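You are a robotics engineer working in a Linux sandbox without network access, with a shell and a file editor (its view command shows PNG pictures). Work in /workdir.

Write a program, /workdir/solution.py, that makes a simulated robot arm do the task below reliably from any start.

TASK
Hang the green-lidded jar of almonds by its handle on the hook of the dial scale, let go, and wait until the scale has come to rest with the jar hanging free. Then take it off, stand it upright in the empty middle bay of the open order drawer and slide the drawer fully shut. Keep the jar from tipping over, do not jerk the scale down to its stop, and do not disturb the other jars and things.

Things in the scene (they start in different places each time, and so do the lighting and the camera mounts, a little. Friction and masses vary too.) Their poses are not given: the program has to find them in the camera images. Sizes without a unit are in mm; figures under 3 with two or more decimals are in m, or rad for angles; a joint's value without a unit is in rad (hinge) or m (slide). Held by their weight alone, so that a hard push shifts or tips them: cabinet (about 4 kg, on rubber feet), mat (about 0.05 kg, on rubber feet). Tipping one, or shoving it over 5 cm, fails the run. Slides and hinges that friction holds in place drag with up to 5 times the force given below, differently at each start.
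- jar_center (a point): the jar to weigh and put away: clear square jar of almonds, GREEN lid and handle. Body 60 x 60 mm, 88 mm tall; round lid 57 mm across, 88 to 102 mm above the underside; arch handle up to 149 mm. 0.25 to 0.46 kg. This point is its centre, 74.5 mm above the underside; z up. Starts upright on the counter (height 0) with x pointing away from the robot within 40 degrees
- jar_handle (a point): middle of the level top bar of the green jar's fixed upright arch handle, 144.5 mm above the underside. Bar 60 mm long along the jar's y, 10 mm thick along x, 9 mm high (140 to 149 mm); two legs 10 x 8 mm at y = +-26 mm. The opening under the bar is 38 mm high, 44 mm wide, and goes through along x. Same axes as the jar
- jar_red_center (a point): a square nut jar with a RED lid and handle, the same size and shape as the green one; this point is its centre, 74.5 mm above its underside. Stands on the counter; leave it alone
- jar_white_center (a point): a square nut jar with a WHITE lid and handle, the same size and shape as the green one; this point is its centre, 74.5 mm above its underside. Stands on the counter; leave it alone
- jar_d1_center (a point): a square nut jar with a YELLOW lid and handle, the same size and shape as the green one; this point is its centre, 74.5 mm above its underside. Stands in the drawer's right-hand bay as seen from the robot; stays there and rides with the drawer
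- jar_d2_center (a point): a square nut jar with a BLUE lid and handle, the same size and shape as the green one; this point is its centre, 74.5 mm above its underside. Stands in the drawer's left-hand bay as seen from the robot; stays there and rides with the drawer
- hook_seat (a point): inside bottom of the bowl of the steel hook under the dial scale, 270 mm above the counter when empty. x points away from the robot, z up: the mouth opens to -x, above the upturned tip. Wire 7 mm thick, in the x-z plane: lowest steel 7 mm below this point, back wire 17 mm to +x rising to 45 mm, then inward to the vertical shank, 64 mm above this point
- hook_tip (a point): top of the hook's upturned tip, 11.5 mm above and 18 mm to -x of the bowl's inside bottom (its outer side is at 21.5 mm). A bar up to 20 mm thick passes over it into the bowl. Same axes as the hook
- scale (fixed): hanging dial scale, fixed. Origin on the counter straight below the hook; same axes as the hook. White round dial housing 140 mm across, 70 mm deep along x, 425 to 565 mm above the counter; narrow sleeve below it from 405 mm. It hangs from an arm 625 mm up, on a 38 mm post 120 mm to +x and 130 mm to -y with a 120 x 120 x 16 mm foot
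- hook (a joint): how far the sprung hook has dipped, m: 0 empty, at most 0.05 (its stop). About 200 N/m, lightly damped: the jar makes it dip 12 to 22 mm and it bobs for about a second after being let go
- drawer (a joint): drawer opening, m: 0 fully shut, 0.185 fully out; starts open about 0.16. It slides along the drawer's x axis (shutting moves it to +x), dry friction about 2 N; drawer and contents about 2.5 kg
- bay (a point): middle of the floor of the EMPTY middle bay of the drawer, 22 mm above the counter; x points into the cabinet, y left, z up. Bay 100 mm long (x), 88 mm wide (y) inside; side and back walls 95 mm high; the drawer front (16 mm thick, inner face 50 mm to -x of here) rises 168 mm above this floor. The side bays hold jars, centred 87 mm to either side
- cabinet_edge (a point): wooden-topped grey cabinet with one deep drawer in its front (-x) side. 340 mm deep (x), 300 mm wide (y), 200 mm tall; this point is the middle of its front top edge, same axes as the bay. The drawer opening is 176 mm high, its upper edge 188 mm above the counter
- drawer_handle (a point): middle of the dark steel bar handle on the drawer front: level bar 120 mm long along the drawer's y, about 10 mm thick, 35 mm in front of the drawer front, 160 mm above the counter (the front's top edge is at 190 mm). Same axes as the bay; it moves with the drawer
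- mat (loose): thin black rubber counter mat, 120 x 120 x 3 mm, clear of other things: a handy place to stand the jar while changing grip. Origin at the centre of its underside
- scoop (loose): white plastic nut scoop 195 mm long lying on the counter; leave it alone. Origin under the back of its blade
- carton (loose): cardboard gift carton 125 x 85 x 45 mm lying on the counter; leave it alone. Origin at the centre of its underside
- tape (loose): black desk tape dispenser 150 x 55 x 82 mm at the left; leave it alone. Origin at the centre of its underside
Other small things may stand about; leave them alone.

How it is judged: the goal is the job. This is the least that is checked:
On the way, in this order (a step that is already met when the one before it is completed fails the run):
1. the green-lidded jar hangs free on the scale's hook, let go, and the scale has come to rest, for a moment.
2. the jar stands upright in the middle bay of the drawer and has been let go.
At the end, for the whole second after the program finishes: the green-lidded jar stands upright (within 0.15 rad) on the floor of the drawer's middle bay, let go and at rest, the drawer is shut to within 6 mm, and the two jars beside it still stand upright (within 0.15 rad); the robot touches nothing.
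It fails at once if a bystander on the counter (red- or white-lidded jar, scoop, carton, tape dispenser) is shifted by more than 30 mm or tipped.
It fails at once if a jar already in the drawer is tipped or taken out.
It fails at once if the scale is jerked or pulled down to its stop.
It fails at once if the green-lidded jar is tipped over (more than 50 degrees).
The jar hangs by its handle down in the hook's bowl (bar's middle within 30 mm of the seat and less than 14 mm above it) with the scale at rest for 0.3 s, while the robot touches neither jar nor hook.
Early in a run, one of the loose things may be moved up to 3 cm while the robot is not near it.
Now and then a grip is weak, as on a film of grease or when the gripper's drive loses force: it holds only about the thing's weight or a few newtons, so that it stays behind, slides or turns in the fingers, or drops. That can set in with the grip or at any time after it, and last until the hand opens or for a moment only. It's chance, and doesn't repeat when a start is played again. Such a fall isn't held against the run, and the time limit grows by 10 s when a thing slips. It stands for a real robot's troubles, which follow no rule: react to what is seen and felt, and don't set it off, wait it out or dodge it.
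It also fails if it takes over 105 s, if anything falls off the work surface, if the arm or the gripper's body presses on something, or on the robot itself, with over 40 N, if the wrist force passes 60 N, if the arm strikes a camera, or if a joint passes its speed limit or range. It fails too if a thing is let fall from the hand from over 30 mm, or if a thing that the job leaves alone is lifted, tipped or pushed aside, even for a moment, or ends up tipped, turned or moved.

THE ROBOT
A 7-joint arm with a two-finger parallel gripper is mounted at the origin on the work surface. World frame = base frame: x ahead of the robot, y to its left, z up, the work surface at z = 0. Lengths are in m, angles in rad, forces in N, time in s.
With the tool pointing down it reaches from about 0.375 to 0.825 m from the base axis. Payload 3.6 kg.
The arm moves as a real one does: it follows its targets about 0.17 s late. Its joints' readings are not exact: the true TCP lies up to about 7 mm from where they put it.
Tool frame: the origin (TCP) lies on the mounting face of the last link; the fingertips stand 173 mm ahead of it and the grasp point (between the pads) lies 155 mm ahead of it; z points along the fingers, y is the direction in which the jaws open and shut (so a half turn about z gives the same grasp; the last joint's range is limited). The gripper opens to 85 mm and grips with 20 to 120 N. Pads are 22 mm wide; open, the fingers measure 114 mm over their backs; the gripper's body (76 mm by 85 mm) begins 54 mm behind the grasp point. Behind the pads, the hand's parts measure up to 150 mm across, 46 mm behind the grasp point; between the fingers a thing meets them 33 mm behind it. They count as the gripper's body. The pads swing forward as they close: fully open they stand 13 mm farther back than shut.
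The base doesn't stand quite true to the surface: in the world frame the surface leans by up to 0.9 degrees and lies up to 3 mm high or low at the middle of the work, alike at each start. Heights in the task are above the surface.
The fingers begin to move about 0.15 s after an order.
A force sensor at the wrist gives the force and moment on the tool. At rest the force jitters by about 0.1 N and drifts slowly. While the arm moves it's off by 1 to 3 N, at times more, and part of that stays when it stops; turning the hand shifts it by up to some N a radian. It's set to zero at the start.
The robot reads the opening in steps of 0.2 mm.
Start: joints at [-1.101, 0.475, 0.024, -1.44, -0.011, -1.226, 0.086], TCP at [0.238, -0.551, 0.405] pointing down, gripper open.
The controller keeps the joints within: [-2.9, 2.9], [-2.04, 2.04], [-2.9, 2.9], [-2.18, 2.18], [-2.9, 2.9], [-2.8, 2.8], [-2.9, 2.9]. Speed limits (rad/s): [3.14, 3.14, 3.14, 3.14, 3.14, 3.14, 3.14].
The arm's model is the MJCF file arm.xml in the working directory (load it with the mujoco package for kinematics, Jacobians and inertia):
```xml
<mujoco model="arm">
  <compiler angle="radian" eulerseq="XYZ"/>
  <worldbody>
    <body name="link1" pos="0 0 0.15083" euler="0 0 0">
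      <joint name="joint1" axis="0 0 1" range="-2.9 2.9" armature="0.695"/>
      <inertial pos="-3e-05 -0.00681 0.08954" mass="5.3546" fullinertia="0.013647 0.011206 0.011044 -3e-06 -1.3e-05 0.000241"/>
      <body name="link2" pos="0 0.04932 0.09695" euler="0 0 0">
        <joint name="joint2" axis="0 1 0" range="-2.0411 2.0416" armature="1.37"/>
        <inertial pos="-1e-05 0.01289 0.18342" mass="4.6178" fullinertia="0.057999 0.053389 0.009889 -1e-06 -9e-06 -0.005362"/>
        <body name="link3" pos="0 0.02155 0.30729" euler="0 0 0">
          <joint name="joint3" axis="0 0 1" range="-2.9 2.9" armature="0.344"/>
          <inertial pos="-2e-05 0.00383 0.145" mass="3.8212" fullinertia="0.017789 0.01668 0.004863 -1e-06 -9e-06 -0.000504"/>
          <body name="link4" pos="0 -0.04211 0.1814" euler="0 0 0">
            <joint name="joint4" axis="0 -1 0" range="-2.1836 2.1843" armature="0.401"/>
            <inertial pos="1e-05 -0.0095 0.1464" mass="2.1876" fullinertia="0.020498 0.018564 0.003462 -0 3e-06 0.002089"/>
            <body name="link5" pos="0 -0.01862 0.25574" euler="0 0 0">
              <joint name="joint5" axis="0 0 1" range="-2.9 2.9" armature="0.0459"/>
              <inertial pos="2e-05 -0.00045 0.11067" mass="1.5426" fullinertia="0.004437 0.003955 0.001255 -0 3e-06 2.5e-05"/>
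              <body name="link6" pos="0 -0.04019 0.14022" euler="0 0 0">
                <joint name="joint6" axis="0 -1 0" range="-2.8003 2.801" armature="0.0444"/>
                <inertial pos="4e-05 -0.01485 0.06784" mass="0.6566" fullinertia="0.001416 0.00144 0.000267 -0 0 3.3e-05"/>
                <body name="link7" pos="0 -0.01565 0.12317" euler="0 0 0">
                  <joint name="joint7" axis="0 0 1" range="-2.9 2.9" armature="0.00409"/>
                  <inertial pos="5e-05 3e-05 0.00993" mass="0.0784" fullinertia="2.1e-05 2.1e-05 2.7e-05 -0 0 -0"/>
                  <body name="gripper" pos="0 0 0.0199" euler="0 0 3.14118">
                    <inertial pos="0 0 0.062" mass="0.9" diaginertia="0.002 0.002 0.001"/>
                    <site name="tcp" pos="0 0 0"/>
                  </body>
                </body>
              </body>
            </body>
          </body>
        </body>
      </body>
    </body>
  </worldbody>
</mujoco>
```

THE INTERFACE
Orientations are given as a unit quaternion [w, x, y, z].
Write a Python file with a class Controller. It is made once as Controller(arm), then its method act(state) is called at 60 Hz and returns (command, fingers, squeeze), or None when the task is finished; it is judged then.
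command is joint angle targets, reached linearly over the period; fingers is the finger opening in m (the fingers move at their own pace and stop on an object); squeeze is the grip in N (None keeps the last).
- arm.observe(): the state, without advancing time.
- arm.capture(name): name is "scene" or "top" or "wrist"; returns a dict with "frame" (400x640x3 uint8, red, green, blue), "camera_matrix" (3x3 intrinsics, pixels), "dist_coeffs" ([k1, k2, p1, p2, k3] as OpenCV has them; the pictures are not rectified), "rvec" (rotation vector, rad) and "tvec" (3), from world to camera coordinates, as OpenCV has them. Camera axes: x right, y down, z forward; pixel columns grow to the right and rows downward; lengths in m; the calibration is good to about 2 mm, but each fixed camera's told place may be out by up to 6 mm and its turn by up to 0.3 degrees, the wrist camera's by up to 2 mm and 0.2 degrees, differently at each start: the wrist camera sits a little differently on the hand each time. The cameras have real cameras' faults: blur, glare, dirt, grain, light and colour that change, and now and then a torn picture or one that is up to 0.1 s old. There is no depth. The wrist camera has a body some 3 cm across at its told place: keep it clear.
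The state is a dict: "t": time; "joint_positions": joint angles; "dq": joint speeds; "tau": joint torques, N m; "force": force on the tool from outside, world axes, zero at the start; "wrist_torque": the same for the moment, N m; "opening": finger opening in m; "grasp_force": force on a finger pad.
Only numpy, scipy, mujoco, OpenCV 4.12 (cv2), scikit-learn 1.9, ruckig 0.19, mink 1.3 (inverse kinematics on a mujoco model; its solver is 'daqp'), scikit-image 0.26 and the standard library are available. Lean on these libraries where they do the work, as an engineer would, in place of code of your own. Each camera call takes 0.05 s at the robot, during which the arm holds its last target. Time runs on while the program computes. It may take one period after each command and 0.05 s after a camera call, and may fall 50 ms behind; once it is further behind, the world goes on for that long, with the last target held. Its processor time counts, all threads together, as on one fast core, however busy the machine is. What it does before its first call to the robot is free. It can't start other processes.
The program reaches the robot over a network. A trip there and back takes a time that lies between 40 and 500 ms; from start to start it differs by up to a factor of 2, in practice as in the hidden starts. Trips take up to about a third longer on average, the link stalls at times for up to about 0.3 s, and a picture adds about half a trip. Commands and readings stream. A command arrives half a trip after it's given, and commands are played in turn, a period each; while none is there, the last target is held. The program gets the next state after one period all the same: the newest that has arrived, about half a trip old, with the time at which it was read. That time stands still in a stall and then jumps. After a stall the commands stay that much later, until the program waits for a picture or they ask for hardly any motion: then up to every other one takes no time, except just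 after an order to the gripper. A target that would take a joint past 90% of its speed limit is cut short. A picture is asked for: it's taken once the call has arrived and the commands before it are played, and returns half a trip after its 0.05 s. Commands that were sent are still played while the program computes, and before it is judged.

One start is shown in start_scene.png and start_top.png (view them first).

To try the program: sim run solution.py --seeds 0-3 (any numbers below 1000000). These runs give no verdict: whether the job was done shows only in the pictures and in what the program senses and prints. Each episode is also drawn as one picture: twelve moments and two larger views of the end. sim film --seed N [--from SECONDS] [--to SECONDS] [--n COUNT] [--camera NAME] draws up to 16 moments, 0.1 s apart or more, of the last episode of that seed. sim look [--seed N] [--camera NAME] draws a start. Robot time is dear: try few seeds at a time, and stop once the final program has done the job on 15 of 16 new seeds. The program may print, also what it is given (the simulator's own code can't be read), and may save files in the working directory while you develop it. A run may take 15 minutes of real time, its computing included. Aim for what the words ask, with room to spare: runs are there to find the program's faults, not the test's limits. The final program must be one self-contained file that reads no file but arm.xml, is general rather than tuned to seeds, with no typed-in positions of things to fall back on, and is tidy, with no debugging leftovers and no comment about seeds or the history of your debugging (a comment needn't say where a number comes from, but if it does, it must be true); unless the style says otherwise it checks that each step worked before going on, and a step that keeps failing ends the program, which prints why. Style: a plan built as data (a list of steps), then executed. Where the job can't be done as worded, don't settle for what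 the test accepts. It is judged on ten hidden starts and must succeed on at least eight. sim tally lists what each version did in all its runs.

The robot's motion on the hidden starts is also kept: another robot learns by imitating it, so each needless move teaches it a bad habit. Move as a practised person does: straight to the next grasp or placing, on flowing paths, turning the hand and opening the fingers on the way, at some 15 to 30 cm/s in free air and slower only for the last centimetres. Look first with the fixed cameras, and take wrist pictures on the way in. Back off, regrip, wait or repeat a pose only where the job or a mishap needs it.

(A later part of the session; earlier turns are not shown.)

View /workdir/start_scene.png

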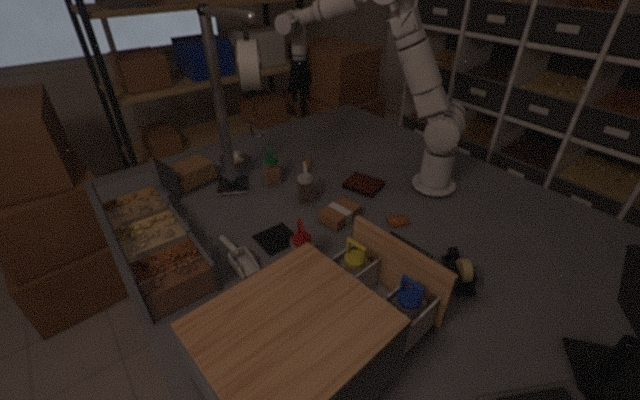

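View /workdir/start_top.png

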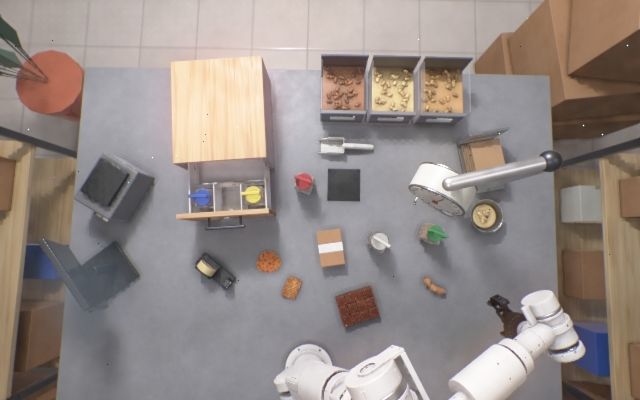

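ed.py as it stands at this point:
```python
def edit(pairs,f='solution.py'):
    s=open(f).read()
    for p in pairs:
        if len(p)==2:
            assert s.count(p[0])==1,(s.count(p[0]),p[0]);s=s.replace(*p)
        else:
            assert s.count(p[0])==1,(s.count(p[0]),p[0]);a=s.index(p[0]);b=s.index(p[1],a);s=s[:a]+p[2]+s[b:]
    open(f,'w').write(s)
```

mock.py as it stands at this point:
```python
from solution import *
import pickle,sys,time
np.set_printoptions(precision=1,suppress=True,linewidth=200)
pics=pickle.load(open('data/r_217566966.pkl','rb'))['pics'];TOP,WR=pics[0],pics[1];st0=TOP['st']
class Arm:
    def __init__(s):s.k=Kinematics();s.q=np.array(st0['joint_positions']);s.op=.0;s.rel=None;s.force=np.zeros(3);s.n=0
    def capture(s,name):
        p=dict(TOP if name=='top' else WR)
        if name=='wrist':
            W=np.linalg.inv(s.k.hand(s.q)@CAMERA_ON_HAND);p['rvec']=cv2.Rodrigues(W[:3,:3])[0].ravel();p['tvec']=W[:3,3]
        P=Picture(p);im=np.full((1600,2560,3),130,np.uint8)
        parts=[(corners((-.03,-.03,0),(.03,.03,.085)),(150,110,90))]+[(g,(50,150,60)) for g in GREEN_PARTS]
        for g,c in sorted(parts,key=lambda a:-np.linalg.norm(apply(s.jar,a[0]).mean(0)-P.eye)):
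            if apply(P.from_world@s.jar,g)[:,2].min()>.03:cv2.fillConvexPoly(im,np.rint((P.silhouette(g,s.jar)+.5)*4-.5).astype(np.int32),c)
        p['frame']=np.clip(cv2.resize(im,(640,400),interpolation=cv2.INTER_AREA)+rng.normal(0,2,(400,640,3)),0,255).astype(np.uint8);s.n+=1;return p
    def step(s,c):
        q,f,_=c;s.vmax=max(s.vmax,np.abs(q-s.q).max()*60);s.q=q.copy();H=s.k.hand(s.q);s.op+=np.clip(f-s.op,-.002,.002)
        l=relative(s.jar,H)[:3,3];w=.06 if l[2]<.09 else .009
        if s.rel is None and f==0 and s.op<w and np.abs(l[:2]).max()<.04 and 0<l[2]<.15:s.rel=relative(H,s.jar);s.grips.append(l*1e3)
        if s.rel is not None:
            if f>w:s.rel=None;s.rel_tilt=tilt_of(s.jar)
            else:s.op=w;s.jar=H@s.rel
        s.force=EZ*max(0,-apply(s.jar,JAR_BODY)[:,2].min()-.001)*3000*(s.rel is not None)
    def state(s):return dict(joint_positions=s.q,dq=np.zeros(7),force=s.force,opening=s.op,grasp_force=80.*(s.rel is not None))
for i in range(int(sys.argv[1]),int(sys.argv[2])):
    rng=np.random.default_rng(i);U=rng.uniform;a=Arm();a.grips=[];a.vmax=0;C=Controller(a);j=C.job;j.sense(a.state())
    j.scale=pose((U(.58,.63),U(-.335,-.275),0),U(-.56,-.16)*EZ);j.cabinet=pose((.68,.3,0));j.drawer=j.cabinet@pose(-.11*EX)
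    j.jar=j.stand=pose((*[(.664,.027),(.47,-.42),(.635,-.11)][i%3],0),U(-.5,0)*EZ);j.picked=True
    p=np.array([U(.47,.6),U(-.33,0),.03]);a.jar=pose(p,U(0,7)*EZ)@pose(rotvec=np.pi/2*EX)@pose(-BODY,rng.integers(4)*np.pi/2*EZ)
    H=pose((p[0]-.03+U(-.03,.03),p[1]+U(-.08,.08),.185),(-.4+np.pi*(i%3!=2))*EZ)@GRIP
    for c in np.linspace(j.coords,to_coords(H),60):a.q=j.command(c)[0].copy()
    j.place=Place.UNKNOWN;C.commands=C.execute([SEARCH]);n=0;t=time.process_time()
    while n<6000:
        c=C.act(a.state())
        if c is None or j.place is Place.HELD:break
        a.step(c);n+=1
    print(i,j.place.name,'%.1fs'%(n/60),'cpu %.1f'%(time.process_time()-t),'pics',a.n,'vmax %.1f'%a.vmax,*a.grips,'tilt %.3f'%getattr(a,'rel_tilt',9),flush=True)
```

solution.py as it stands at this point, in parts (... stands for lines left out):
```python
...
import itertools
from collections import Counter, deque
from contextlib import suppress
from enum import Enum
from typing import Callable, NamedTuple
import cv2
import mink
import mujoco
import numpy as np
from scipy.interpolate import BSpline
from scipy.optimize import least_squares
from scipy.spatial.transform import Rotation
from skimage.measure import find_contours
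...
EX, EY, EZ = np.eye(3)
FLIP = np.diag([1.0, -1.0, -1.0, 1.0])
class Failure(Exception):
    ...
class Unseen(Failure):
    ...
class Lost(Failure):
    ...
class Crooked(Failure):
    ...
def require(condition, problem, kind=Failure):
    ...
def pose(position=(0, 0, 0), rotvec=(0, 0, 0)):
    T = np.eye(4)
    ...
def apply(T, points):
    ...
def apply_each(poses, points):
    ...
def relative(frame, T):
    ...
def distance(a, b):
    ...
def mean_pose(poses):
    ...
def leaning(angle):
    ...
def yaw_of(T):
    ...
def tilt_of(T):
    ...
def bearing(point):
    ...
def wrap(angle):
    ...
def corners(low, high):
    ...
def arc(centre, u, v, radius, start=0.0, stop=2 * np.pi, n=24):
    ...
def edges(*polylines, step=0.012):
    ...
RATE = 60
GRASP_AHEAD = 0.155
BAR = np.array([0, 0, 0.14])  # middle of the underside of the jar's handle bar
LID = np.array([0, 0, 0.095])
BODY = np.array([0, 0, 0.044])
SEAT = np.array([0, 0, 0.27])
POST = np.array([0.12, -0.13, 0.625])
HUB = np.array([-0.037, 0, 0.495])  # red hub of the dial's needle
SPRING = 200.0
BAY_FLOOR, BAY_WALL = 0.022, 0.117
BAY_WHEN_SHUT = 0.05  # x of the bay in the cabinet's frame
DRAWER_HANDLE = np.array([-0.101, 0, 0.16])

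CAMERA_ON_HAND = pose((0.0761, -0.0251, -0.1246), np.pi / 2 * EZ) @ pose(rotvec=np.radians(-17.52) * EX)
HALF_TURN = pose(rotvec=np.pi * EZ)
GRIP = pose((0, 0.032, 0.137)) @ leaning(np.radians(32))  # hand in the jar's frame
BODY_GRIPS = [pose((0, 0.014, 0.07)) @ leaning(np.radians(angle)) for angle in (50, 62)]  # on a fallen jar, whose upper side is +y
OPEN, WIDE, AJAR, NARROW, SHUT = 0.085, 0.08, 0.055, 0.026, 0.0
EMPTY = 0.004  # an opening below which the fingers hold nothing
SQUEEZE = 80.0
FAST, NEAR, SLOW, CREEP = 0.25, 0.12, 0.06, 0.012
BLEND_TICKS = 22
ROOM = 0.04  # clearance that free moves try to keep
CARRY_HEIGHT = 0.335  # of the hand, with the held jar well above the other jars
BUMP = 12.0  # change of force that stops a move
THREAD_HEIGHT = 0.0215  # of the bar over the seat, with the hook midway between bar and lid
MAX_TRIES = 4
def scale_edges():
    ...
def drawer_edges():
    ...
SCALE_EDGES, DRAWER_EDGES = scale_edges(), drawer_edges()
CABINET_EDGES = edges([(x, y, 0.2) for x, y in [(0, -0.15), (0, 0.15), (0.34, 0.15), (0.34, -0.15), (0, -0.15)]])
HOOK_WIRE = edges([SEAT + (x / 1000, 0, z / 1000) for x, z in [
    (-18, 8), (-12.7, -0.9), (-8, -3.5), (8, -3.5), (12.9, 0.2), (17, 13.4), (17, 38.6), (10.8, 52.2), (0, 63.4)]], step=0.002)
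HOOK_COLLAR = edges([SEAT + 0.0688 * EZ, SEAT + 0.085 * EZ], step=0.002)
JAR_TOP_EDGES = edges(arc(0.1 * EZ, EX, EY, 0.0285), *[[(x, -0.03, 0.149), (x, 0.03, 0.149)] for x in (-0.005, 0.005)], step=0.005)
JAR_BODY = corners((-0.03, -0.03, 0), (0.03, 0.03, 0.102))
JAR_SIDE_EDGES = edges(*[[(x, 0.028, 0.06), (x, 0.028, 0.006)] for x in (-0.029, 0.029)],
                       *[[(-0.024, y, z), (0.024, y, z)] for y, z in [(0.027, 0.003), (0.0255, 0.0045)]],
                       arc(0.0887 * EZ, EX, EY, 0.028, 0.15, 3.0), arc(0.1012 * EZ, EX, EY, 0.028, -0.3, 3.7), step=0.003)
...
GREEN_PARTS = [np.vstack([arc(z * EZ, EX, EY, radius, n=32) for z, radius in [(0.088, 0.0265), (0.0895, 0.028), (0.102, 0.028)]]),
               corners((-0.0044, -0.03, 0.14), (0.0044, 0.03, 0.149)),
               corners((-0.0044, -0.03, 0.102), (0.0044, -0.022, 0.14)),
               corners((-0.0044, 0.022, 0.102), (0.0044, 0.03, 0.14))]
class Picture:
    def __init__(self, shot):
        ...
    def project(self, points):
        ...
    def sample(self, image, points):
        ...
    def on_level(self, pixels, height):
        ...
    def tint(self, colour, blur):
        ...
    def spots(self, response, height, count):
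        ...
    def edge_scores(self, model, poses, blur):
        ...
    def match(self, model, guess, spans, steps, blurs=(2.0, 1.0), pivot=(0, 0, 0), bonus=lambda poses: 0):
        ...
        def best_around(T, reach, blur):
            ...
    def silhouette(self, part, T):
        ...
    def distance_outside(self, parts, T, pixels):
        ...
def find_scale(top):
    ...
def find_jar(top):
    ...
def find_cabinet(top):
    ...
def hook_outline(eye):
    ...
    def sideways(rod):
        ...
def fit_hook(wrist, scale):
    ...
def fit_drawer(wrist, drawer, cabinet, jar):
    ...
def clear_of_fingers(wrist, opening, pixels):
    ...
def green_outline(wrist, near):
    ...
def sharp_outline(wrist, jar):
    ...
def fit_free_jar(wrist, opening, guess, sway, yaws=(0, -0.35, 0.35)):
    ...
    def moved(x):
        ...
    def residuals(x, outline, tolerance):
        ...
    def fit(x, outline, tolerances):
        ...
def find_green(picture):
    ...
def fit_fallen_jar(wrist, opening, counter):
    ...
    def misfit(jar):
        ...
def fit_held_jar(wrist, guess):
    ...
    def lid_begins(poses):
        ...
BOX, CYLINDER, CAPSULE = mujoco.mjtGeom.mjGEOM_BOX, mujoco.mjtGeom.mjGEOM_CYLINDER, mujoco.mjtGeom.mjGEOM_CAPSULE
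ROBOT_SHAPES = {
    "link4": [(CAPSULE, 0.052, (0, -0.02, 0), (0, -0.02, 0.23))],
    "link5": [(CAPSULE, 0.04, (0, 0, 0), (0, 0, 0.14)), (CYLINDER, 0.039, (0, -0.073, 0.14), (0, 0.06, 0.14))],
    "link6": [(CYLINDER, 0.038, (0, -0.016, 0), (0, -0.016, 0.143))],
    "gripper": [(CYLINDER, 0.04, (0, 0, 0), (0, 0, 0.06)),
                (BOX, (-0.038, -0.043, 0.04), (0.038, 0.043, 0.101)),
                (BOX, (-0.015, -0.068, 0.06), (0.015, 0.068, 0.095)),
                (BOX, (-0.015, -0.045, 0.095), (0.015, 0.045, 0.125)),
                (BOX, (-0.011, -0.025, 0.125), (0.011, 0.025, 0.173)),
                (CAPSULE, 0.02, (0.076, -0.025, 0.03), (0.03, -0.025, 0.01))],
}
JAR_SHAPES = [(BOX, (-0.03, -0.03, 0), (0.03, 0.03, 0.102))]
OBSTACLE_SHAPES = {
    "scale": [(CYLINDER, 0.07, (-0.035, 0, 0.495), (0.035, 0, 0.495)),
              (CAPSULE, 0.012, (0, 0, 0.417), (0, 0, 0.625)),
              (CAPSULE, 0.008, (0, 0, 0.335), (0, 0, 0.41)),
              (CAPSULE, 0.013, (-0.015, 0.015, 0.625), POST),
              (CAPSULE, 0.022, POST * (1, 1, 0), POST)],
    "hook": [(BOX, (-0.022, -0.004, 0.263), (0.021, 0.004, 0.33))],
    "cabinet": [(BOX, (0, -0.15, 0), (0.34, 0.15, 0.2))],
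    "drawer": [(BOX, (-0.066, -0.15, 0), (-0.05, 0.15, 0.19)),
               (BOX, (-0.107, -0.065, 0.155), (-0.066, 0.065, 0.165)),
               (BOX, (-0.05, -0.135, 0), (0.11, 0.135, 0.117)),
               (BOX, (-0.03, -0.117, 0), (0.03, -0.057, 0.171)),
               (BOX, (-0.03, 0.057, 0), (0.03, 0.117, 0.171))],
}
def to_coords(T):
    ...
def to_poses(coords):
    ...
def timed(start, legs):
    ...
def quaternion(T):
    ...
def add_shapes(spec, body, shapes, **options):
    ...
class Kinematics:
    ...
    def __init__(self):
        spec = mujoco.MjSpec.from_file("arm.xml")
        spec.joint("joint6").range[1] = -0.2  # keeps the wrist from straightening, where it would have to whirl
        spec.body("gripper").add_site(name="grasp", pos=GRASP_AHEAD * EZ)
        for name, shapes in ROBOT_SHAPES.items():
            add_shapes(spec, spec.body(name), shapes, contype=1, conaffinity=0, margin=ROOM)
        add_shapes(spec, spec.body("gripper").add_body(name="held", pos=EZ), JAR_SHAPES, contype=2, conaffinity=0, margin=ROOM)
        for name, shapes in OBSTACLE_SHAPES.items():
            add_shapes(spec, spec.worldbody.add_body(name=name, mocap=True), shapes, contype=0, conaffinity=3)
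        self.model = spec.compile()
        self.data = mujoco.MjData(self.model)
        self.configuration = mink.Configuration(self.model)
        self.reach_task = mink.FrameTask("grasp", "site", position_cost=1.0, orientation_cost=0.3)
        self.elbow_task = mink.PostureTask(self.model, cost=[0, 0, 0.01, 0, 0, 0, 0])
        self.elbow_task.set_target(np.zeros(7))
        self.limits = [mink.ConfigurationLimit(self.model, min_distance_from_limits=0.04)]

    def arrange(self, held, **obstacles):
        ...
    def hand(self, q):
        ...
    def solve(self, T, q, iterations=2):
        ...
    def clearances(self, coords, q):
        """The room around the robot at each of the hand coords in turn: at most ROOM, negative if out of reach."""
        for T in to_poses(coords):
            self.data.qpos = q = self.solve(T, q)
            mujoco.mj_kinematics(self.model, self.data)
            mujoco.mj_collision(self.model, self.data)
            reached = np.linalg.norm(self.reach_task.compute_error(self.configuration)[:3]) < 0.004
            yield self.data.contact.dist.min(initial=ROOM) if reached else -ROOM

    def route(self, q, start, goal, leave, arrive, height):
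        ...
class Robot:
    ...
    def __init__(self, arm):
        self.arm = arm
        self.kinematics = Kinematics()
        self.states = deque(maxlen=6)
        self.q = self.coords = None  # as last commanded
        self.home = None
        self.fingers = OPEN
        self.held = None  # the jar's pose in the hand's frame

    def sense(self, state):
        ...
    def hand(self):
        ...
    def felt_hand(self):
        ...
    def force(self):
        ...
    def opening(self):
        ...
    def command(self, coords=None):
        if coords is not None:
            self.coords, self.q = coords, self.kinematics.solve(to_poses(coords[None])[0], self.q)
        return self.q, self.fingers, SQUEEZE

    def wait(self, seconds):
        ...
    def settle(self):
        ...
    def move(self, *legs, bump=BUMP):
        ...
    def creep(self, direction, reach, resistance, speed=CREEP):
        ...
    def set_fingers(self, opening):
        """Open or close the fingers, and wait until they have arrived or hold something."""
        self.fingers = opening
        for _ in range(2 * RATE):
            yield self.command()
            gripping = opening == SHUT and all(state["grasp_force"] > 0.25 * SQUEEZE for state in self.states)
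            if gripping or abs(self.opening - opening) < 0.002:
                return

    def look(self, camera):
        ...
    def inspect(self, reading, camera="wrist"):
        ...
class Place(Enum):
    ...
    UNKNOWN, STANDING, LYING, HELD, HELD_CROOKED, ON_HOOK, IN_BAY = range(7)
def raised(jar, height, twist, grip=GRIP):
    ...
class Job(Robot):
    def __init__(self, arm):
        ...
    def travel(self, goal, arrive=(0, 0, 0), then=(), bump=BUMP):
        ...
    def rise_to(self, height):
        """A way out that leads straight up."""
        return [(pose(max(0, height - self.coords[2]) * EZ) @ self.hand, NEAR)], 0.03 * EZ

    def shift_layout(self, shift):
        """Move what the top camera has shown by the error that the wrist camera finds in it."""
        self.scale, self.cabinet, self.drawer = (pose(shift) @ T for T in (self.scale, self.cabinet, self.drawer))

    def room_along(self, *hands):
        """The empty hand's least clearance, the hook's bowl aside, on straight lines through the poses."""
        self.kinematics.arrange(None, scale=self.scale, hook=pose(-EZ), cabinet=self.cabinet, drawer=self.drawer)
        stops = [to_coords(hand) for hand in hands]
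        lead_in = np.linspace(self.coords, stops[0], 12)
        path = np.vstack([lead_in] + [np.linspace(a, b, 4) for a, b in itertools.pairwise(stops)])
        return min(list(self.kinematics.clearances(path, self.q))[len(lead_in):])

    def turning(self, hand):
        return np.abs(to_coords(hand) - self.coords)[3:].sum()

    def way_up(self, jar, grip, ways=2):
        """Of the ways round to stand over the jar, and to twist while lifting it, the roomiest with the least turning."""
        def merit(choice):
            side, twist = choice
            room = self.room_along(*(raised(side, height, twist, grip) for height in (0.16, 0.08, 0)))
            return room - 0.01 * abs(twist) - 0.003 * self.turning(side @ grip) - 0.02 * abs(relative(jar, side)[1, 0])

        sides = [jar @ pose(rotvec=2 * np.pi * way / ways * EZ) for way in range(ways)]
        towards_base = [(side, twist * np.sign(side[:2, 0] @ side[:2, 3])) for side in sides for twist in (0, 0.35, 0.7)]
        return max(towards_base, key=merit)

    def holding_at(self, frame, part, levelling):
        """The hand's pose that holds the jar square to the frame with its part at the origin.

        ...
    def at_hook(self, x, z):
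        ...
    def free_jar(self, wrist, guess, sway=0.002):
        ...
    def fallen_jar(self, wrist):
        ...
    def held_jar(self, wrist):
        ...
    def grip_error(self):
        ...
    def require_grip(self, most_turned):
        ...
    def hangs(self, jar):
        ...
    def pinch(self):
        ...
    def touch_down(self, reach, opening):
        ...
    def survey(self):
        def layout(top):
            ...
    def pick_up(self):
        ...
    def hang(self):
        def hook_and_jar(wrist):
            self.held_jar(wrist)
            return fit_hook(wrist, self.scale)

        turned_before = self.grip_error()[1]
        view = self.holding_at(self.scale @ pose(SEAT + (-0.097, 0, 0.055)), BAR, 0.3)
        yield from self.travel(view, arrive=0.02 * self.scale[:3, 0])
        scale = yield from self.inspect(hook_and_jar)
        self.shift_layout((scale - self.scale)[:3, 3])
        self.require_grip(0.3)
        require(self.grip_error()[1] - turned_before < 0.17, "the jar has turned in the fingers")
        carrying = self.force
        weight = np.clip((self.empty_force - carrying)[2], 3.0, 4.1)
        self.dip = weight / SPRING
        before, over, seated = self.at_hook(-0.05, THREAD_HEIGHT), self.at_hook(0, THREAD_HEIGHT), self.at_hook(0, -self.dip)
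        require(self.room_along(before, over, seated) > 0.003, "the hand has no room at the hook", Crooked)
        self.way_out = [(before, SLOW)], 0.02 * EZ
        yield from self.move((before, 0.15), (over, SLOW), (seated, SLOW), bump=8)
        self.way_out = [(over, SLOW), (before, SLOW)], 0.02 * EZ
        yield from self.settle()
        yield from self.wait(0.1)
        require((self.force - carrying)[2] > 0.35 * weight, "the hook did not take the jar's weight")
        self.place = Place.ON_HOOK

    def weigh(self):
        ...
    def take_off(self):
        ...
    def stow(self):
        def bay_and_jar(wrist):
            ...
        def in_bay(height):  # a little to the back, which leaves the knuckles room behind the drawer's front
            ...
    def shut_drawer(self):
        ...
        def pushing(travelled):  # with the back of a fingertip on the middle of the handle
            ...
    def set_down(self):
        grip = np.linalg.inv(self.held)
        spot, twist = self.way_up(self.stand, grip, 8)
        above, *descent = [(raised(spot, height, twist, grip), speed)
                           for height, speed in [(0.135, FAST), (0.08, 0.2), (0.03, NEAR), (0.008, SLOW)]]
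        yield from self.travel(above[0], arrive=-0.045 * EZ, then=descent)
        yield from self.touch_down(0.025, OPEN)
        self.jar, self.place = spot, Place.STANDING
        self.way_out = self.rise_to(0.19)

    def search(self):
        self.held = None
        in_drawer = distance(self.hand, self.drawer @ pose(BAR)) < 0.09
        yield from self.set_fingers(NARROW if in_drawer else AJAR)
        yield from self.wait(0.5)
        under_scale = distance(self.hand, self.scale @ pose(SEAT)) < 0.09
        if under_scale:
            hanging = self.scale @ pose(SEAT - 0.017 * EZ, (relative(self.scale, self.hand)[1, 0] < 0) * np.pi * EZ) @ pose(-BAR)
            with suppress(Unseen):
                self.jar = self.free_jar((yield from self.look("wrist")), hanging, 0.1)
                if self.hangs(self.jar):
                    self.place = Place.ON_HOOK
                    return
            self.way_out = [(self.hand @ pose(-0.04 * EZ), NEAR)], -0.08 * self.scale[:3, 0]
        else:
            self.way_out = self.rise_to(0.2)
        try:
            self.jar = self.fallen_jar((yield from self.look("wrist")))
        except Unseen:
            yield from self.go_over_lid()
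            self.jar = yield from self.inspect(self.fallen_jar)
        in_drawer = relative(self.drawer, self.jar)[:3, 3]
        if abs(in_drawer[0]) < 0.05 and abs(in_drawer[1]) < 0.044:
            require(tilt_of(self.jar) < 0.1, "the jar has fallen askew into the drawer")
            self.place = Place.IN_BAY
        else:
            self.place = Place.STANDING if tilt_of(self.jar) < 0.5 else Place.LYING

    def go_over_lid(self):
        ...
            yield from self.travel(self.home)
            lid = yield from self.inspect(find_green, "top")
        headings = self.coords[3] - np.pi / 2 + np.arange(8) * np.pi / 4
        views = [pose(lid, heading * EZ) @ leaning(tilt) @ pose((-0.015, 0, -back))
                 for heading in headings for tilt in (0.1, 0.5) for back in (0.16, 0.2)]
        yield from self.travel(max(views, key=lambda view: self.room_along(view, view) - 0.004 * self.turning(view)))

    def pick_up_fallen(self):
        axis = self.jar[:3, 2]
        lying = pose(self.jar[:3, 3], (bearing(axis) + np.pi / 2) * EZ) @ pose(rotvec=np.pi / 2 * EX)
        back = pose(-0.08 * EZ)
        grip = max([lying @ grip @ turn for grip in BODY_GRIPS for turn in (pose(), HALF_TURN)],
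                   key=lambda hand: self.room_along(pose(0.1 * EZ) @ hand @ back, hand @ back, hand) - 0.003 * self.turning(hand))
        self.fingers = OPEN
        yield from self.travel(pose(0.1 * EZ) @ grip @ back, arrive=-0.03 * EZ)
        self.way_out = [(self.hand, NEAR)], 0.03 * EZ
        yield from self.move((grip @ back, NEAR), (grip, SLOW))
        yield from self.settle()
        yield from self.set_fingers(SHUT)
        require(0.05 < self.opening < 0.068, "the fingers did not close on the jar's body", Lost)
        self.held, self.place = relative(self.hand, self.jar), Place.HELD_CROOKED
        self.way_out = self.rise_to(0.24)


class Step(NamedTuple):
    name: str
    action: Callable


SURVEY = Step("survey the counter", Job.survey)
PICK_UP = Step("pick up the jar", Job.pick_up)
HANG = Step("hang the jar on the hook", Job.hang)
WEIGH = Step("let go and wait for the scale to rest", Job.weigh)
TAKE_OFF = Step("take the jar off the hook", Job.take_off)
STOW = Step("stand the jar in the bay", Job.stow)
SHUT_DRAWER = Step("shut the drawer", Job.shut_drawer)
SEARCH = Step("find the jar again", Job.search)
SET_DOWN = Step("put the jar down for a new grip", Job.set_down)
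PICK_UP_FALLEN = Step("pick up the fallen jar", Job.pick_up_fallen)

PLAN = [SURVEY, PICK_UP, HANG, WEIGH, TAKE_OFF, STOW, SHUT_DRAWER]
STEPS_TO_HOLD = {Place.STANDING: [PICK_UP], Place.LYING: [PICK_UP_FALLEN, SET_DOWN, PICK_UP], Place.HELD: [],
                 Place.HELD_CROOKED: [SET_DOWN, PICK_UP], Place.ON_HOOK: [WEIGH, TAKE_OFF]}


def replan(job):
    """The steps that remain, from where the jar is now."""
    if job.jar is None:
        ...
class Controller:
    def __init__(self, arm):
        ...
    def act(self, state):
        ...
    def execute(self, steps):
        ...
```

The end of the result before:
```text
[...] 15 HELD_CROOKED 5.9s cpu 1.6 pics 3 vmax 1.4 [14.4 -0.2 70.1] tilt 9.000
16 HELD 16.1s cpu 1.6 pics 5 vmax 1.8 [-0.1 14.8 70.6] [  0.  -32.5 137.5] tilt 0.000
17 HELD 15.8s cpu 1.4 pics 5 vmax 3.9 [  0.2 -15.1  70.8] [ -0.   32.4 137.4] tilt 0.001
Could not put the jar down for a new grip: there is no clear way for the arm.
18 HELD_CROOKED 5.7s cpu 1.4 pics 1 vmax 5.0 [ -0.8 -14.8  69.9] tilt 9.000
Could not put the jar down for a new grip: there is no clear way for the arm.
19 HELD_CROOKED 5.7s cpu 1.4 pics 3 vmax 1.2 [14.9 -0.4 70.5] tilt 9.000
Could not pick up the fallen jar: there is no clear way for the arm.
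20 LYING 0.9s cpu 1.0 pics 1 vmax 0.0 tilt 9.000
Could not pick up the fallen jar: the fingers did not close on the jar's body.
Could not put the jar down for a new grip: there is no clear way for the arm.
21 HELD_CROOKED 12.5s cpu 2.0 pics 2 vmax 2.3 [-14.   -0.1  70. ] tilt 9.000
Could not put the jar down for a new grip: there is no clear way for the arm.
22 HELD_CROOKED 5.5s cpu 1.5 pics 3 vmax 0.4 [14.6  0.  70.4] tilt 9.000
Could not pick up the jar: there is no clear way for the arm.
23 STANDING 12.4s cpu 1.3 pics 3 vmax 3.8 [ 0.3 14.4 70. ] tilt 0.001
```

```bash
cd /workdir && python - <<'E'
from ed import edit
edit([
('grip, ways=2):','grip):'),
(' - 0.02 * abs(relative(jar, side)[1, 0])',''),('Of the ways round to','Of the ways to'),
('        sides = [jar @ pose(rotvec=2 * np.pi * way / ways * EZ) for way in range(ways)]\n','        sides = jar, jar @ HALF_TURN\n'),
('self.way_up(self.stand, grip, 8)','self.way_up(self.stand, grip)'),
('BODY_GRIPS = [','OPEN, WIDE',''),
('SQUEEZE = 80.0','FIRM, LIGHT = 80.0, 20.0'),
('self.fingers = OPEN\n        self.held','self.fingers, self.squeeze = OPEN, FIRM\n        self.held'),
('self.fingers, SQUEEZE','self.fingers, self.squeeze'),('0.25 * SQUEEZE','0.25 * self.squeeze'),
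('''    def room_along(self, *hands):
        """The empty hand's least clearance, the hook's bowl aside, on straight lines through the poses."""
        self.kinematics.arrange(None, scale=self.scale, hook=pose(-EZ), cabinet=self.cabinet, drawer=self.drawer)''',
'''    def room_along(self, *hands, hook_aside=False):
        """The empty hand's least clearance on straight lines through the poses."""
        hook = pose(-EZ) if hook_aside else self.scale
        self.kinematics.arrange(None, scale=self.scale, hook=hook, cabinet=self.cabinet, drawer=self.drawer)'''),
('self.room_along(before, over, seated)','self.room_along(before, over, seated, hook_aside=True)'),
('    def pick_up_fallen(self):','\n\nclass Step','''    def stand_up(self):
        """Pinch the lying jar's handle lightly, as a hinge, and raise it so that the jar turns on its bottom edge."""
        lying = pose(self.jar[:3, 3], (bearing(self.jar[:3, 2]) + np.pi / 2) * EZ) @ pose(rotvec=np.pi / 2 * EX)  # y is up
        edge, hinge = -0.03 * EY, np.array([0, 0.022 * abs(self.jar[2, 1]), 0.144])
        raisings = [pose(0.003 * angle * EZ) @ lying @ pose(edge, -angle * EX) @ pose(-edge) for angle in np.linspace(0, np.pi / 2, 7)]

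        def hands(lean, turn):
            attitude = pose(rotvec=yaw_of(lying) * EZ) @ leaning(lean) @ turn
            along_arc = [pose(apply(jar, hinge)) @ attitude for jar in raisings]
            return [pose(0.15 * EZ) @ along_arc[0], pose(0.04 * EZ) @ along_arc[0], *along_arc]

        above, near, grip, *swing = max([hands(lean, turn) for lean in (0, -0.5, 0.5) for turn in (pose(), HALF_TURN)],
                                        key=lambda way: self.room_along(*way[::2]) - 0.003 * self.turning(way[0]) + 0.03 * -way[0][2, 2])
        self.fingers, self.squeeze = OPEN, LIGHT
        yield from self.travel(above, arrive=-0.03 * EZ, then=[(near, 0.2), (grip, SLOW)])
        yield from self.settle()
        yield from self.set_fingers(SHUT)
        require(self.opening > EMPTY, "the fingers did not close on the handle", Lost)
        self.held, self.place = relative(swing[-1], raisings[-1] @ relative(lying, self.jar)), Place.UNKNOWN
        yield from self.move(*[(hand, NEAR) for hand in swing])
        self.squeeze, self.place = FIRM, Place.HELD_CROOKED
        yield from self.wait(0.3)
        self.way_out = self.rise_to(0.2)
'''),
('PICK_UP_FALLEN = Step("pick up the fallen jar", Job.pick_up_fallen)','STAND_UP = Step("stand the fallen jar up", Job.stand_up)'),
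('[PICK_UP_FALLEN, SET','[STAND_UP, SET'),
('''    def search(self):
        self.held = None''','''    def search(self):
        self.held, self.squeeze = None, FIRM'''),
])
edit([("q,f,_=c;","q,f,sq=c;"),
("w=.06 if l[2]<.09 else .009","w=.06 if abs(relative(s.jar,H)[1,1])>.7 else .009"),
("else:s.op=w;s.jar=H@s.rel","""elif sq<30:
                s.op=w;g=(np.linalg.inv(s.rel))[:3,3];best=None
                ax=H[:3,1]*np.sign(np.cross(s.ax0,EZ)@H[:3,1]);J=H@s.rel
                for an in np.linspace(0,.2,41):
                    T=pose(H[:3,3],an*ax)@pose(-H[:3,3])@J
                    if apply(T,JAR_BODY)[:,2].min()<=0 or tilt_of(T)<.01:break
                s.jar=T;s.rel=relative(H,T)
            else:s.op=w;s.jar=H@s.rel"""),
("s.grips.append(l*1e3)","s.grips.append(l*1e3);s.ax0=s.jar[:3,2]"),
("*3000*(s.rel is not None)","*3000*(s.rel is not None and sq>30)"),
("if c is None or j.place is Place.HELD:break\n        a.step(c)","if c is None:break\n        a.step(c)\n        if j.place is Place.HELD:break\n        pass"),
],'mock.py')
E
for k in 0 1 2 3; do python mock.py $((k*6)) $((k*6+6)) > /tmp/m$k 2>&1 & done; wait; cat /tmp/m? | uniq | grep -v Giving
```

```text
0 HELD 15.0s cpu 1.8 pics 5 vmax 1.2 [  0.7  -0.3 144.4] [ -0.2  32.6 137.4] tilt 0.007
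1 HELD 15.4s cpu 1.7 pics 5 vmax 2.2 [  0.4  -0.1 144.3] [  0.2 -32.6 137.7] tilt 0.006
2 HELD 15.3s cpu 1.9 pics 5 vmax 1.4 [ -0.8   0.6 144. ] [ -0.1  32.5 137.4] tilt 0.006
Could not put the jar down for a new grip: the jar did not meet the surface under it.
3 HELD_CROOKED 29.0s cpu 1.8 pics 1 vmax 2.6 [  7.4 -27.2 136.2] tilt 9.000
4 HELD 18.6s cpu 1.8 pics 5 vmax 3.0 [ -0.3 -23.  144.7] [ -0.2 -32.3 136.9] tilt 0.006
5 HELD 15.2s cpu 1.8 pics 5 vmax 1.8 [  0.1  23.3 145. ] [  0.1 -32.3 137.7] tilt 0.006
6 HELD 15.7s cpu 1.6 pics 3 vmax 2.5 [ -0.6   0.5 144. ] [ -0.1 -32.1 137.5] tilt 0.008
7 HELD 16.9s cpu 1.8 pics 5 vmax 1.2 [  0.4   0.1 144.2] [  0.1  32.4 137.3] tilt 0.006
Could not put the jar down for a new grip: there is no clear way for the arm.
8 HELD_CROOKED 6.8s cpu 1.2 pics 3 vmax 1.1 [  0.5   0.  144.3] tilt 9.000
9 HELD 14.6s cpu 1.7 pics 5 vmax 1.6 [  0.  -22.9 144.6] [ -0.   32.1 137.5] tilt 0.006
10 HELD 15.7s cpu 1.7 pics 5 vmax 2.5 [  0.3  -0.2 144.1] [  0.1 -32.5 137.6] tilt 0.006
Could not stand the fallen jar up: the fingers did not close on the handle.
11 HELD 19.2s cpu 2.5 pics 4 vmax 1.8 [  0.1 -23.3 143.4] [ -0.  -32.5 137.1] tilt 0.006
Could not put the jar down for a new grip: there is no clear way for the arm.
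12 HELD_CROOKED 8.1s cpu 1.5 pics 3 vmax 1.7 [ -0.7 -22.7 144. ] tilt 9.000
13 HELD 16.9s cpu 1.9 pics 5 vmax 1.1 [ -0.8   0.4 143.7] [ -0.1  32.6 137.5] tilt 0.007
Could not put the jar down for a new grip: the hand bumped into something.
14 HELD_CROOKED 10.2s cpu 1.2 pics 1 vmax 0.8 [  1.9  17.3 147.1] tilt 9.000
Could not put the jar down for a new grip: there is no clear way for the arm.
15 HELD_CROOKED 7.2s cpu 1.4 pics 3 vmax 1.1 [  0.4  -0.2 144.1] tilt 9.000
Could not stand the fallen jar up: there is no clear way for the arm.
16 LYING 2.1s cpu 1.6 pics 3 vmax 0.4 tilt 9.000
17 HELD 15.3s cpu 1.7 pics 5 vmax 2.1 [  0.1 -23.1 144.8] [ -0.1  32.4 137.8] tilt 0.006
18 HELD 15.7s cpu 1.6 pics 3 vmax 4.1 [ -0.6 -22.7 143.9] [  0.   32.4 137.8] tilt 0.006
19 HELD 15.9s cpu 1.6 pics 5 vmax 2.5 [  0.9  -0.4 144.5] [  0.2 -32.5 137.6] tilt 0.006
Could not stand the fallen jar up: there is no clear way for the arm.
20 LYING 0.9s cpu 1.4 pics 1 vmax 0.0 tilt 9.000
Could not put the jar down for a new grip: the jar did not meet the surface under it.
21 HELD_CROOKED 29.5s cpu 1.8 pics 1 vmax 1.1 [-26.5 -26.5 123.7] tilt 9.000
22 HELD 15.7s cpu 1.7 pics 5 vmax 1.8 [  0.6  -0.1 144.4] [  0.1 -32.7 137.7] tilt 0.006
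23 HELD 15.8s cpu 1.8 pics 5 vmax 1.3 [  0.4  22.4 144. ] [  0.1 -32.4 137.8] tilt 0.006
```

```bash
cd /workdir && cat > t23.py <<'E'
import pickle,glob,numpy as np
np.set_printoptions(precision=2,suppress=True)
Q=np.array([l[1][0] for f in glob.glob('data/r_21[67][35]*.pkl') for l in pickle.load(open(f,'rb'))['log']]);print(Q.min(0),Q.max(0))
E
python t23.py
python - <<'E'
s=open('/workdir/mock.py').read()
s=s.replace("for i in range(int(sys.argv[1]),int(sys.argv[2])):","""_r=Kinematics.route
def route(s,q,st,g,*a):
    try:return _r(s,q,st,g,*a)
    except Failure:
        if not getattr(s,'told',0):
            s.told=1;print('  from',to_coords(st)*100,'to',to_coords(g)*100,'q',q,'scale',j.scale[:2,3]*100);print('  ',np.array(list(s.clearances(np.linspace(to_coords(st),to_coords(g),14),s.solve(st,q,6))))*1e3)
        raise
Kinematics.route=route
for i in map(int,sys.argv[1:]):""").replace("s.vmax=max(","v=np.abs(q-s.q).max()*60;(v>2.9 and s.vmax<2.9) and print('  fast',j.place,q,(q-s.q)*60,j.coords);s.vmax=max(")
open('/workdir/mock.py','w').write(s)
E
python mock.py 8 12 15 16 20 18 4 | uniq
```

```text
[-1.09  0.09 -0.01 -2.06 -0.62 -2.03 -1.33] [ 0.89  0.95  0.02 -0.62  0.75 -0.58  2.46]
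  from [ 57.8 -27.4  20.  149.5  50.   -0. ] to [ 63.5 -11.   27.9 -10.6  50.    0. ] q [-0.2  0.6 -0.  -1.7 -0.6 -0.9 -1.2] scale [ 59.6 -27.6]
   [-17.9  -5.6   8.2  21.3  29.4  37.8  40.   40.   40.   40.   40.   40.   40.   40. ]
Could not put the jar down for a new grip: there is no clear way for the arm.
Giving up after 4 tries.
8 HELD_CROOKED 6.8s cpu 1.2 pics 3 vmax 1.1 [  0.5   0.  144.3] tilt 9.000
  from [  61.1  -25.6   20.  -316.    50.     0. ] to [  67.3    4.7   27.9 -198.1   50.     0. ] q [-0.4  0.5 -0.  -1.7  0.4 -0.5  2.4] scale [ 59.3 -27.8]
   [-34.2 -29.5 -19.8   2.9  21.4  22.1  23.1  24.2  25.1  24.6  35.1  40.   40.   40. ]
Could not put the jar down for a new grip: there is no clear way for the arm.
Giving up after 4 tries.
12 HELD_CROOKED 8.1s cpu 1.4 pics 3 vmax 1.7 [ -0.7 -22.7 144. ] tilt 9.000
  from [  61.5  -25.9   20.  -282.2   50.     0. ] to [ 66.4   2.7  27.9 -47.8  50.    0. ] q [-0.5  0.6 -0.  -1.6  0.6 -0.7  1.9] scale [ 61.5 -28.6]
   [-31.8 -25.8 -19.  -28.2 -41.2 -53.6 -67.6 -56.4 -24.3  13.6  40.   40.   40.   40. ]
Could not put the jar down for a new grip: there is no clear way for the arm.
Giving up after 4 tries.
15 HELD_CROOKED 7.2s cpu 1.4 pics 3 vmax 1.1 [  0.4  -0.2 144.1] tilt 9.000
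  from [  51.3  -43.2   21.8 -197.1   50.     0. ] to [  53.5  -42.2   20.3 -173.2  -50.     0. ] q [-0.8  0.8  0.  -1.   0.5 -1.6  1.1] scale [ 60.8 -30.9]
   [ 40.   40.   35.   32.9  11.9 -11.4 -34.  -54.8 -54.6 -45.  -39.8 -35.1 -29.4 -22.4]
Could not stand the fallen jar up: there is no clear way for the arm.
Giving up after 4 tries.
16 LYING 2.1s cpu 1.6 pics 3 vmax 0.4 tilt 9.000
  from [ 51.7 -28.5  32.2 117.1  55.9  -0. ] to [ 58.7 -38.4  20.2 226.2  50.    0. ] q [-0.2  0.5  0.  -1.5 -0.6 -1.4 -1.2] scale [ 59.4 -30.7]
   [  2.2  -2.9  -0.3  -7.2 -12.  -15.9 -18.7 -23.  -29.4 -36.  -36.1 -30.9 -25.1 -18.7]
Could not stand the fallen jar up: there is no clear way for the arm.
Giving up after 4 tries.
20 LYING 0.9s cpu 1.5 pics 1 vmax 0.0 tilt 9.000
  fast Place.LYING [ 0.1  0.1 -0.3 -2.1  0.2 -0.4  2.9] [ 4.   1.3 -4.1  0.9  1.2  0.2  0. ] [ 0.5 -0.1  0.2 -3.2  0.5 -0. ]
18 HELD 15.7s cpu 1.6 pics 3 vmax 4.1 [ -0.6 -22.7 143.9] [  0.   32.4 137.8] tilt 0.006
  fast Place.HELD_CROOKED [-0.3  0.1 -0.  -1.9 -0.1 -0.7  0.3] [-0.8 -0.1 -0.   0.1  1.5  0.1 -2.9] [ 0.5 -0.2  0.3 -0.5 -0.5 -0. ]
4 HELD 18.6s cpu 1.8 pics 5 vmax 3.0 [ -0.3 -23.  144.7] [ -0.2 -32.3 136.9] tilt 0.006
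```

```bash
cd /workdir && python - <<'E'
from ed import edit
edit([
('''            reached = np.linalg.norm(self.reach_task.compute_error(self.configuration)[:3]) < 0.004
''','''            reached = np.linalg.norm(self.reach_task.compute_error(self.configuration) * (1, 1, 1, 0.3, 0.3, 0.3)) < 0.004
'''),
('range[1] = -0.2 ','range[1] = -0.3 '),
('''        self.limits = [mink''','''        self.limits = [mink'''),
('''            return [pose(0.15 * EZ) @ along_arc[0], pose(0.04 * EZ) @ along_arc[0], *along_arc]
''','''            return [along_arc[0] @ pose(-0.15 * EZ), along_arc[0] @ pose(-0.04 * EZ), *along_arc, pose(0.03 * EZ) @ along_arc[-1]]
'''),
('''        above, near, grip, *swing = max(''','''        self.fingers, self.squeeze = OPEN, LIGHT''','''        def merit(way):
            return self.room_along(*way[::3]) - 0.003 * self.turning(way[0]) - 0.03 * way[0][2, 2]

        above, near, grip, *swing, lifted = max([hands(lean, turn) for lean in (0, -0.5, 0.5) for turn in (pose(), HALF_TURN)], key=merit)
'''),
('''        self.way_out = self.rise_to(0.2)


''','''        self.way_out = [(lifted, NEAR)], -0.03 * self.scale[:3, 0]


'''),
('''        try:
            self.jar = self.fallen_jar((yield''','''        in_drawer = relative(self.drawer, self.jar)''','''        try:
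            self.jar = self.fallen_jar((yield from self.look("wrist")))
            require(tilt_of(self.jar) < 0.5, "a lying jar needs a closer look", Unseen)
        except Unseen:
            yield from self.go_over_lid()
            self.jar = yield from self.inspect(self.fallen_jar)
'''),
])
E
for k in 0 1 2 3; do python mock.py $(seq $((k*6)) $((k*6+5))) > /tmp/m$k 2>&1 & done; wait; cat /tmp/m? | uniq | grep -v Giving
```

```text
0 HELD 14.9s cpu 1.8 pics 5 vmax 1.2 [  0.7  -0.3 144.4] [ -0.2  32.6 137.4] tilt 0.007
1 HELD 15.4s cpu 1.6 pics 5 vmax 2.2 [  0.4  -0.1 144.3] [  0.2 -32.6 137.7] tilt 0.006
2 HELD 15.3s cpu 1.8 pics 5 vmax 1.4 [ -0.8   0.6 144. ] [ -0.1  32.5 137.4] tilt 0.006
Could not find the jar again: the jar's pose cannot be made out.
3 UNKNOWN 4.7s cpu 13.2 pics 16 vmax 0.6 tilt 9.000
  fast Place.HELD_CROOKED [-0.4  0.1  0.  -1.8 -0.  -0.7  0.1] [-0.8  0.   0.   0.3  1.5 -0.1 -2.9] [ 0.5 -0.2  0.3 -0.4 -0.5 -0. ]
4 HELD 18.6s cpu 1.8 pics 5 vmax 2.9 [ -0.3 -23.  144.7] [ -0.2 -32.3 136.9] tilt 0.006
5 HELD 15.2s cpu 1.7 pics 5 vmax 1.8 [  0.1  23.3 145. ] [  0.1 -32.3 137.7] tilt 0.006
6 HELD 16.4s cpu 2.3 pics 5 vmax 2.7 [ -0.3   0.2 144. ] [ -0.1 -32.4 137.6] tilt 0.006
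7 HELD 16.8s cpu 1.6 pics 5 vmax 1.2 [  0.4   0.1 144.2] [  0.1  32.4 137.3] tilt 0.006
8 HELD 15.7s cpu 1.6 pics 5 vmax 1.3 [  0.5   0.  144.3] [  0.2 -32.7 137.7] tilt 0.006
9 HELD 14.6s cpu 1.6 pics 5 vmax 1.6 [  0.  -22.9 144.6] [ -0.   32.1 137.5] tilt 0.006
10 HELD 15.4s cpu 1.5 pics 5 vmax 2.5 [  0.3  -0.2 144.1] [  0.1 -32.5 137.6] tilt 0.006
11 HELD 15.6s cpu 2.5 pics 5 vmax 2.2 [ -0.3 -22.7 143.6] [  0.1 -32.5 137. ] tilt 0.007
  fast Place.LYING [-0.7  0.1 -0.1 -2.1  0.7 -0.7  1.7] [ 3.3  0.5 -3.3 -0.   0.7  0.8  0.5] [ 0.3 -0.3  0.2 -3.   0.5  0. ]
  from [  61.1  -25.6   17.9 -316.    50.     0. ] to [  67.3    4.7   27.9 -198.1   50.     0. ] q [-0.4  0.5 -0.  -1.7  0.4 -0.5  2.4] scale [ 59.3 -27.8]
   [-33.  -14.7 -19.2   2.9  25.6  25.1  25.   25.3  25.3  23.7  34.6  40.   40.   40. ]
Could not put the jar down for a new grip: there is no clear way for the arm.
12 HELD_CROOKED 8.2s cpu 1.5 pics 3 vmax 3.3 [ -0.7 -22.7 144. ] tilt 9.000
13 HELD 16.8s cpu 1.9 pics 5 vmax 1.1 [ -0.8   0.4 143.7] [ -0.1  32.6 137.5] tilt 0.007
Could not stand the fallen jar up: the fingers did not close on the handle.
Could not put the jar down for a new grip: the hand bumped into something.
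14 HELD_CROOKED 15.7s cpu 3.8 pics 6 vmax 0.8 [  0.1  18.8 145.4] tilt 9.000
15 HELD 16.8s cpu 1.7 pics 5 vmax 1.2 [  0.4  -0.2 144.1] [  0.1  32.6 137.7] tilt 0.006
  from [  51.3  -43.2   21.8 -197.1   50.     0. ] to [  54.6  -35.1   18.4 -173.2  -50.     0. ] q [-0.8  0.8  0.  -1.   0.5 -1.6  1.1] scale [ 60.8 -30.9]
   [ 40.   40.   35.2  20.   -8.9 -37.  -61.2 -47.  -36.1 -29.9 -23.  -14.9  -9.9 -10.3]
Could not stand the fallen jar up: there is no clear way for the arm.
16 LYING 2.1s cpu 1.5 pics 3 vmax 0.4 tilt 9.000
17 HELD 15.3s cpu 1.6 pics 5 vmax 2.1 [  0.1 -23.1 144.8] [ -0.1  32.4 137.8] tilt 0.006
  fast Place.LYING [-0.1  0.4 -0.1 -1.7  0.  -1.   2.9] [ 3.3  0.9 -4.3  0.8  1.7 -0.1  0. ] [ 0.5 -0.1  0.2 -3.1  0.   0. ]
18 HELD 17.2s cpu 2.4 pics 5 vmax 4.3 [ -0.4 -22.8 144. ] [ -0.1  32.1 137.5] tilt 0.006
19 HELD 15.8s cpu 1.6 pics 5 vmax 2.5 [  0.9  -0.4 144.5] [  0.2 -32.5 137.6] tilt 0.006
  from [ 52.7 -26.6  25.3 195.6  50.    0. ] to [ 61.4 -36.   18.5  52.9  50.   -0. ] q [-0.2  0.3  0.  -1.9 -0.6 -0.8 -1.8] scale [ 59.4 -30.7]
   [ 33.6  22.8  10.5  -0.9 -11.  -19.4 -26.1 -30.6 -33.  -36.4 -35.9 -31.2 -18.9  -8.3]
Could not stand the fallen jar up: there is no clear way for the arm.
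20 LYING 2.3s cpu 2.6 pics 3 vmax 1.0 tilt 9.000
Could not put the jar down for a new grip: the jar did not meet the surface under it.
21 HELD_CROOKED 29.5s cpu 2.6 pics 3 vmax 1.1 [ -9.6  26.3 132.2] tilt 9.000
  from [  55.3    6.6   17.9 -189.2    0.     0. ] to [  47.   -42.    27.9 -331.5    0.     0. ] q [ 0.2  0.5  0.  -1.7 -0.  -1.   2.1] scale [ 59.8 -32.3]
   [ 40.   40.   40.   40.   40.   40.   40.   40.   40.   36.4  28.4  11.4  -8.2 -12.2]
Could not put the jar down for a new grip: there is no clear way for the arm.
22 HELD_CROOKED 6.8s cpu 1.5 pics 3 vmax 1.6 [  0.6  -0.1 144.4] tilt 9.000
23 HELD 15.8s cpu 1.7 pics 5 vmax 1.3 [  0.4  22.4 144. ] [  0.1 -32.4 137.8] tilt 0.006
```

```bash
cd /workdir && sed 's/s.n+=1;return p/s.n+=1;name=="wrist" and s.n<=3 and IM.append(p["frame"]);return p/; s/^class Arm:/IM=[]\nclass Arm:/' mock.py > mock2.py; echo "cv2.imwrite('pics/a.png',np.vstack([np.hstack(IM[0::2][:3]),np.hstack(IM[1::2][:3])])[...,::-1])" >> mock2.py; python mock2.py 3 14 21 >/dev/null
```

View /workdir/pics/a.png

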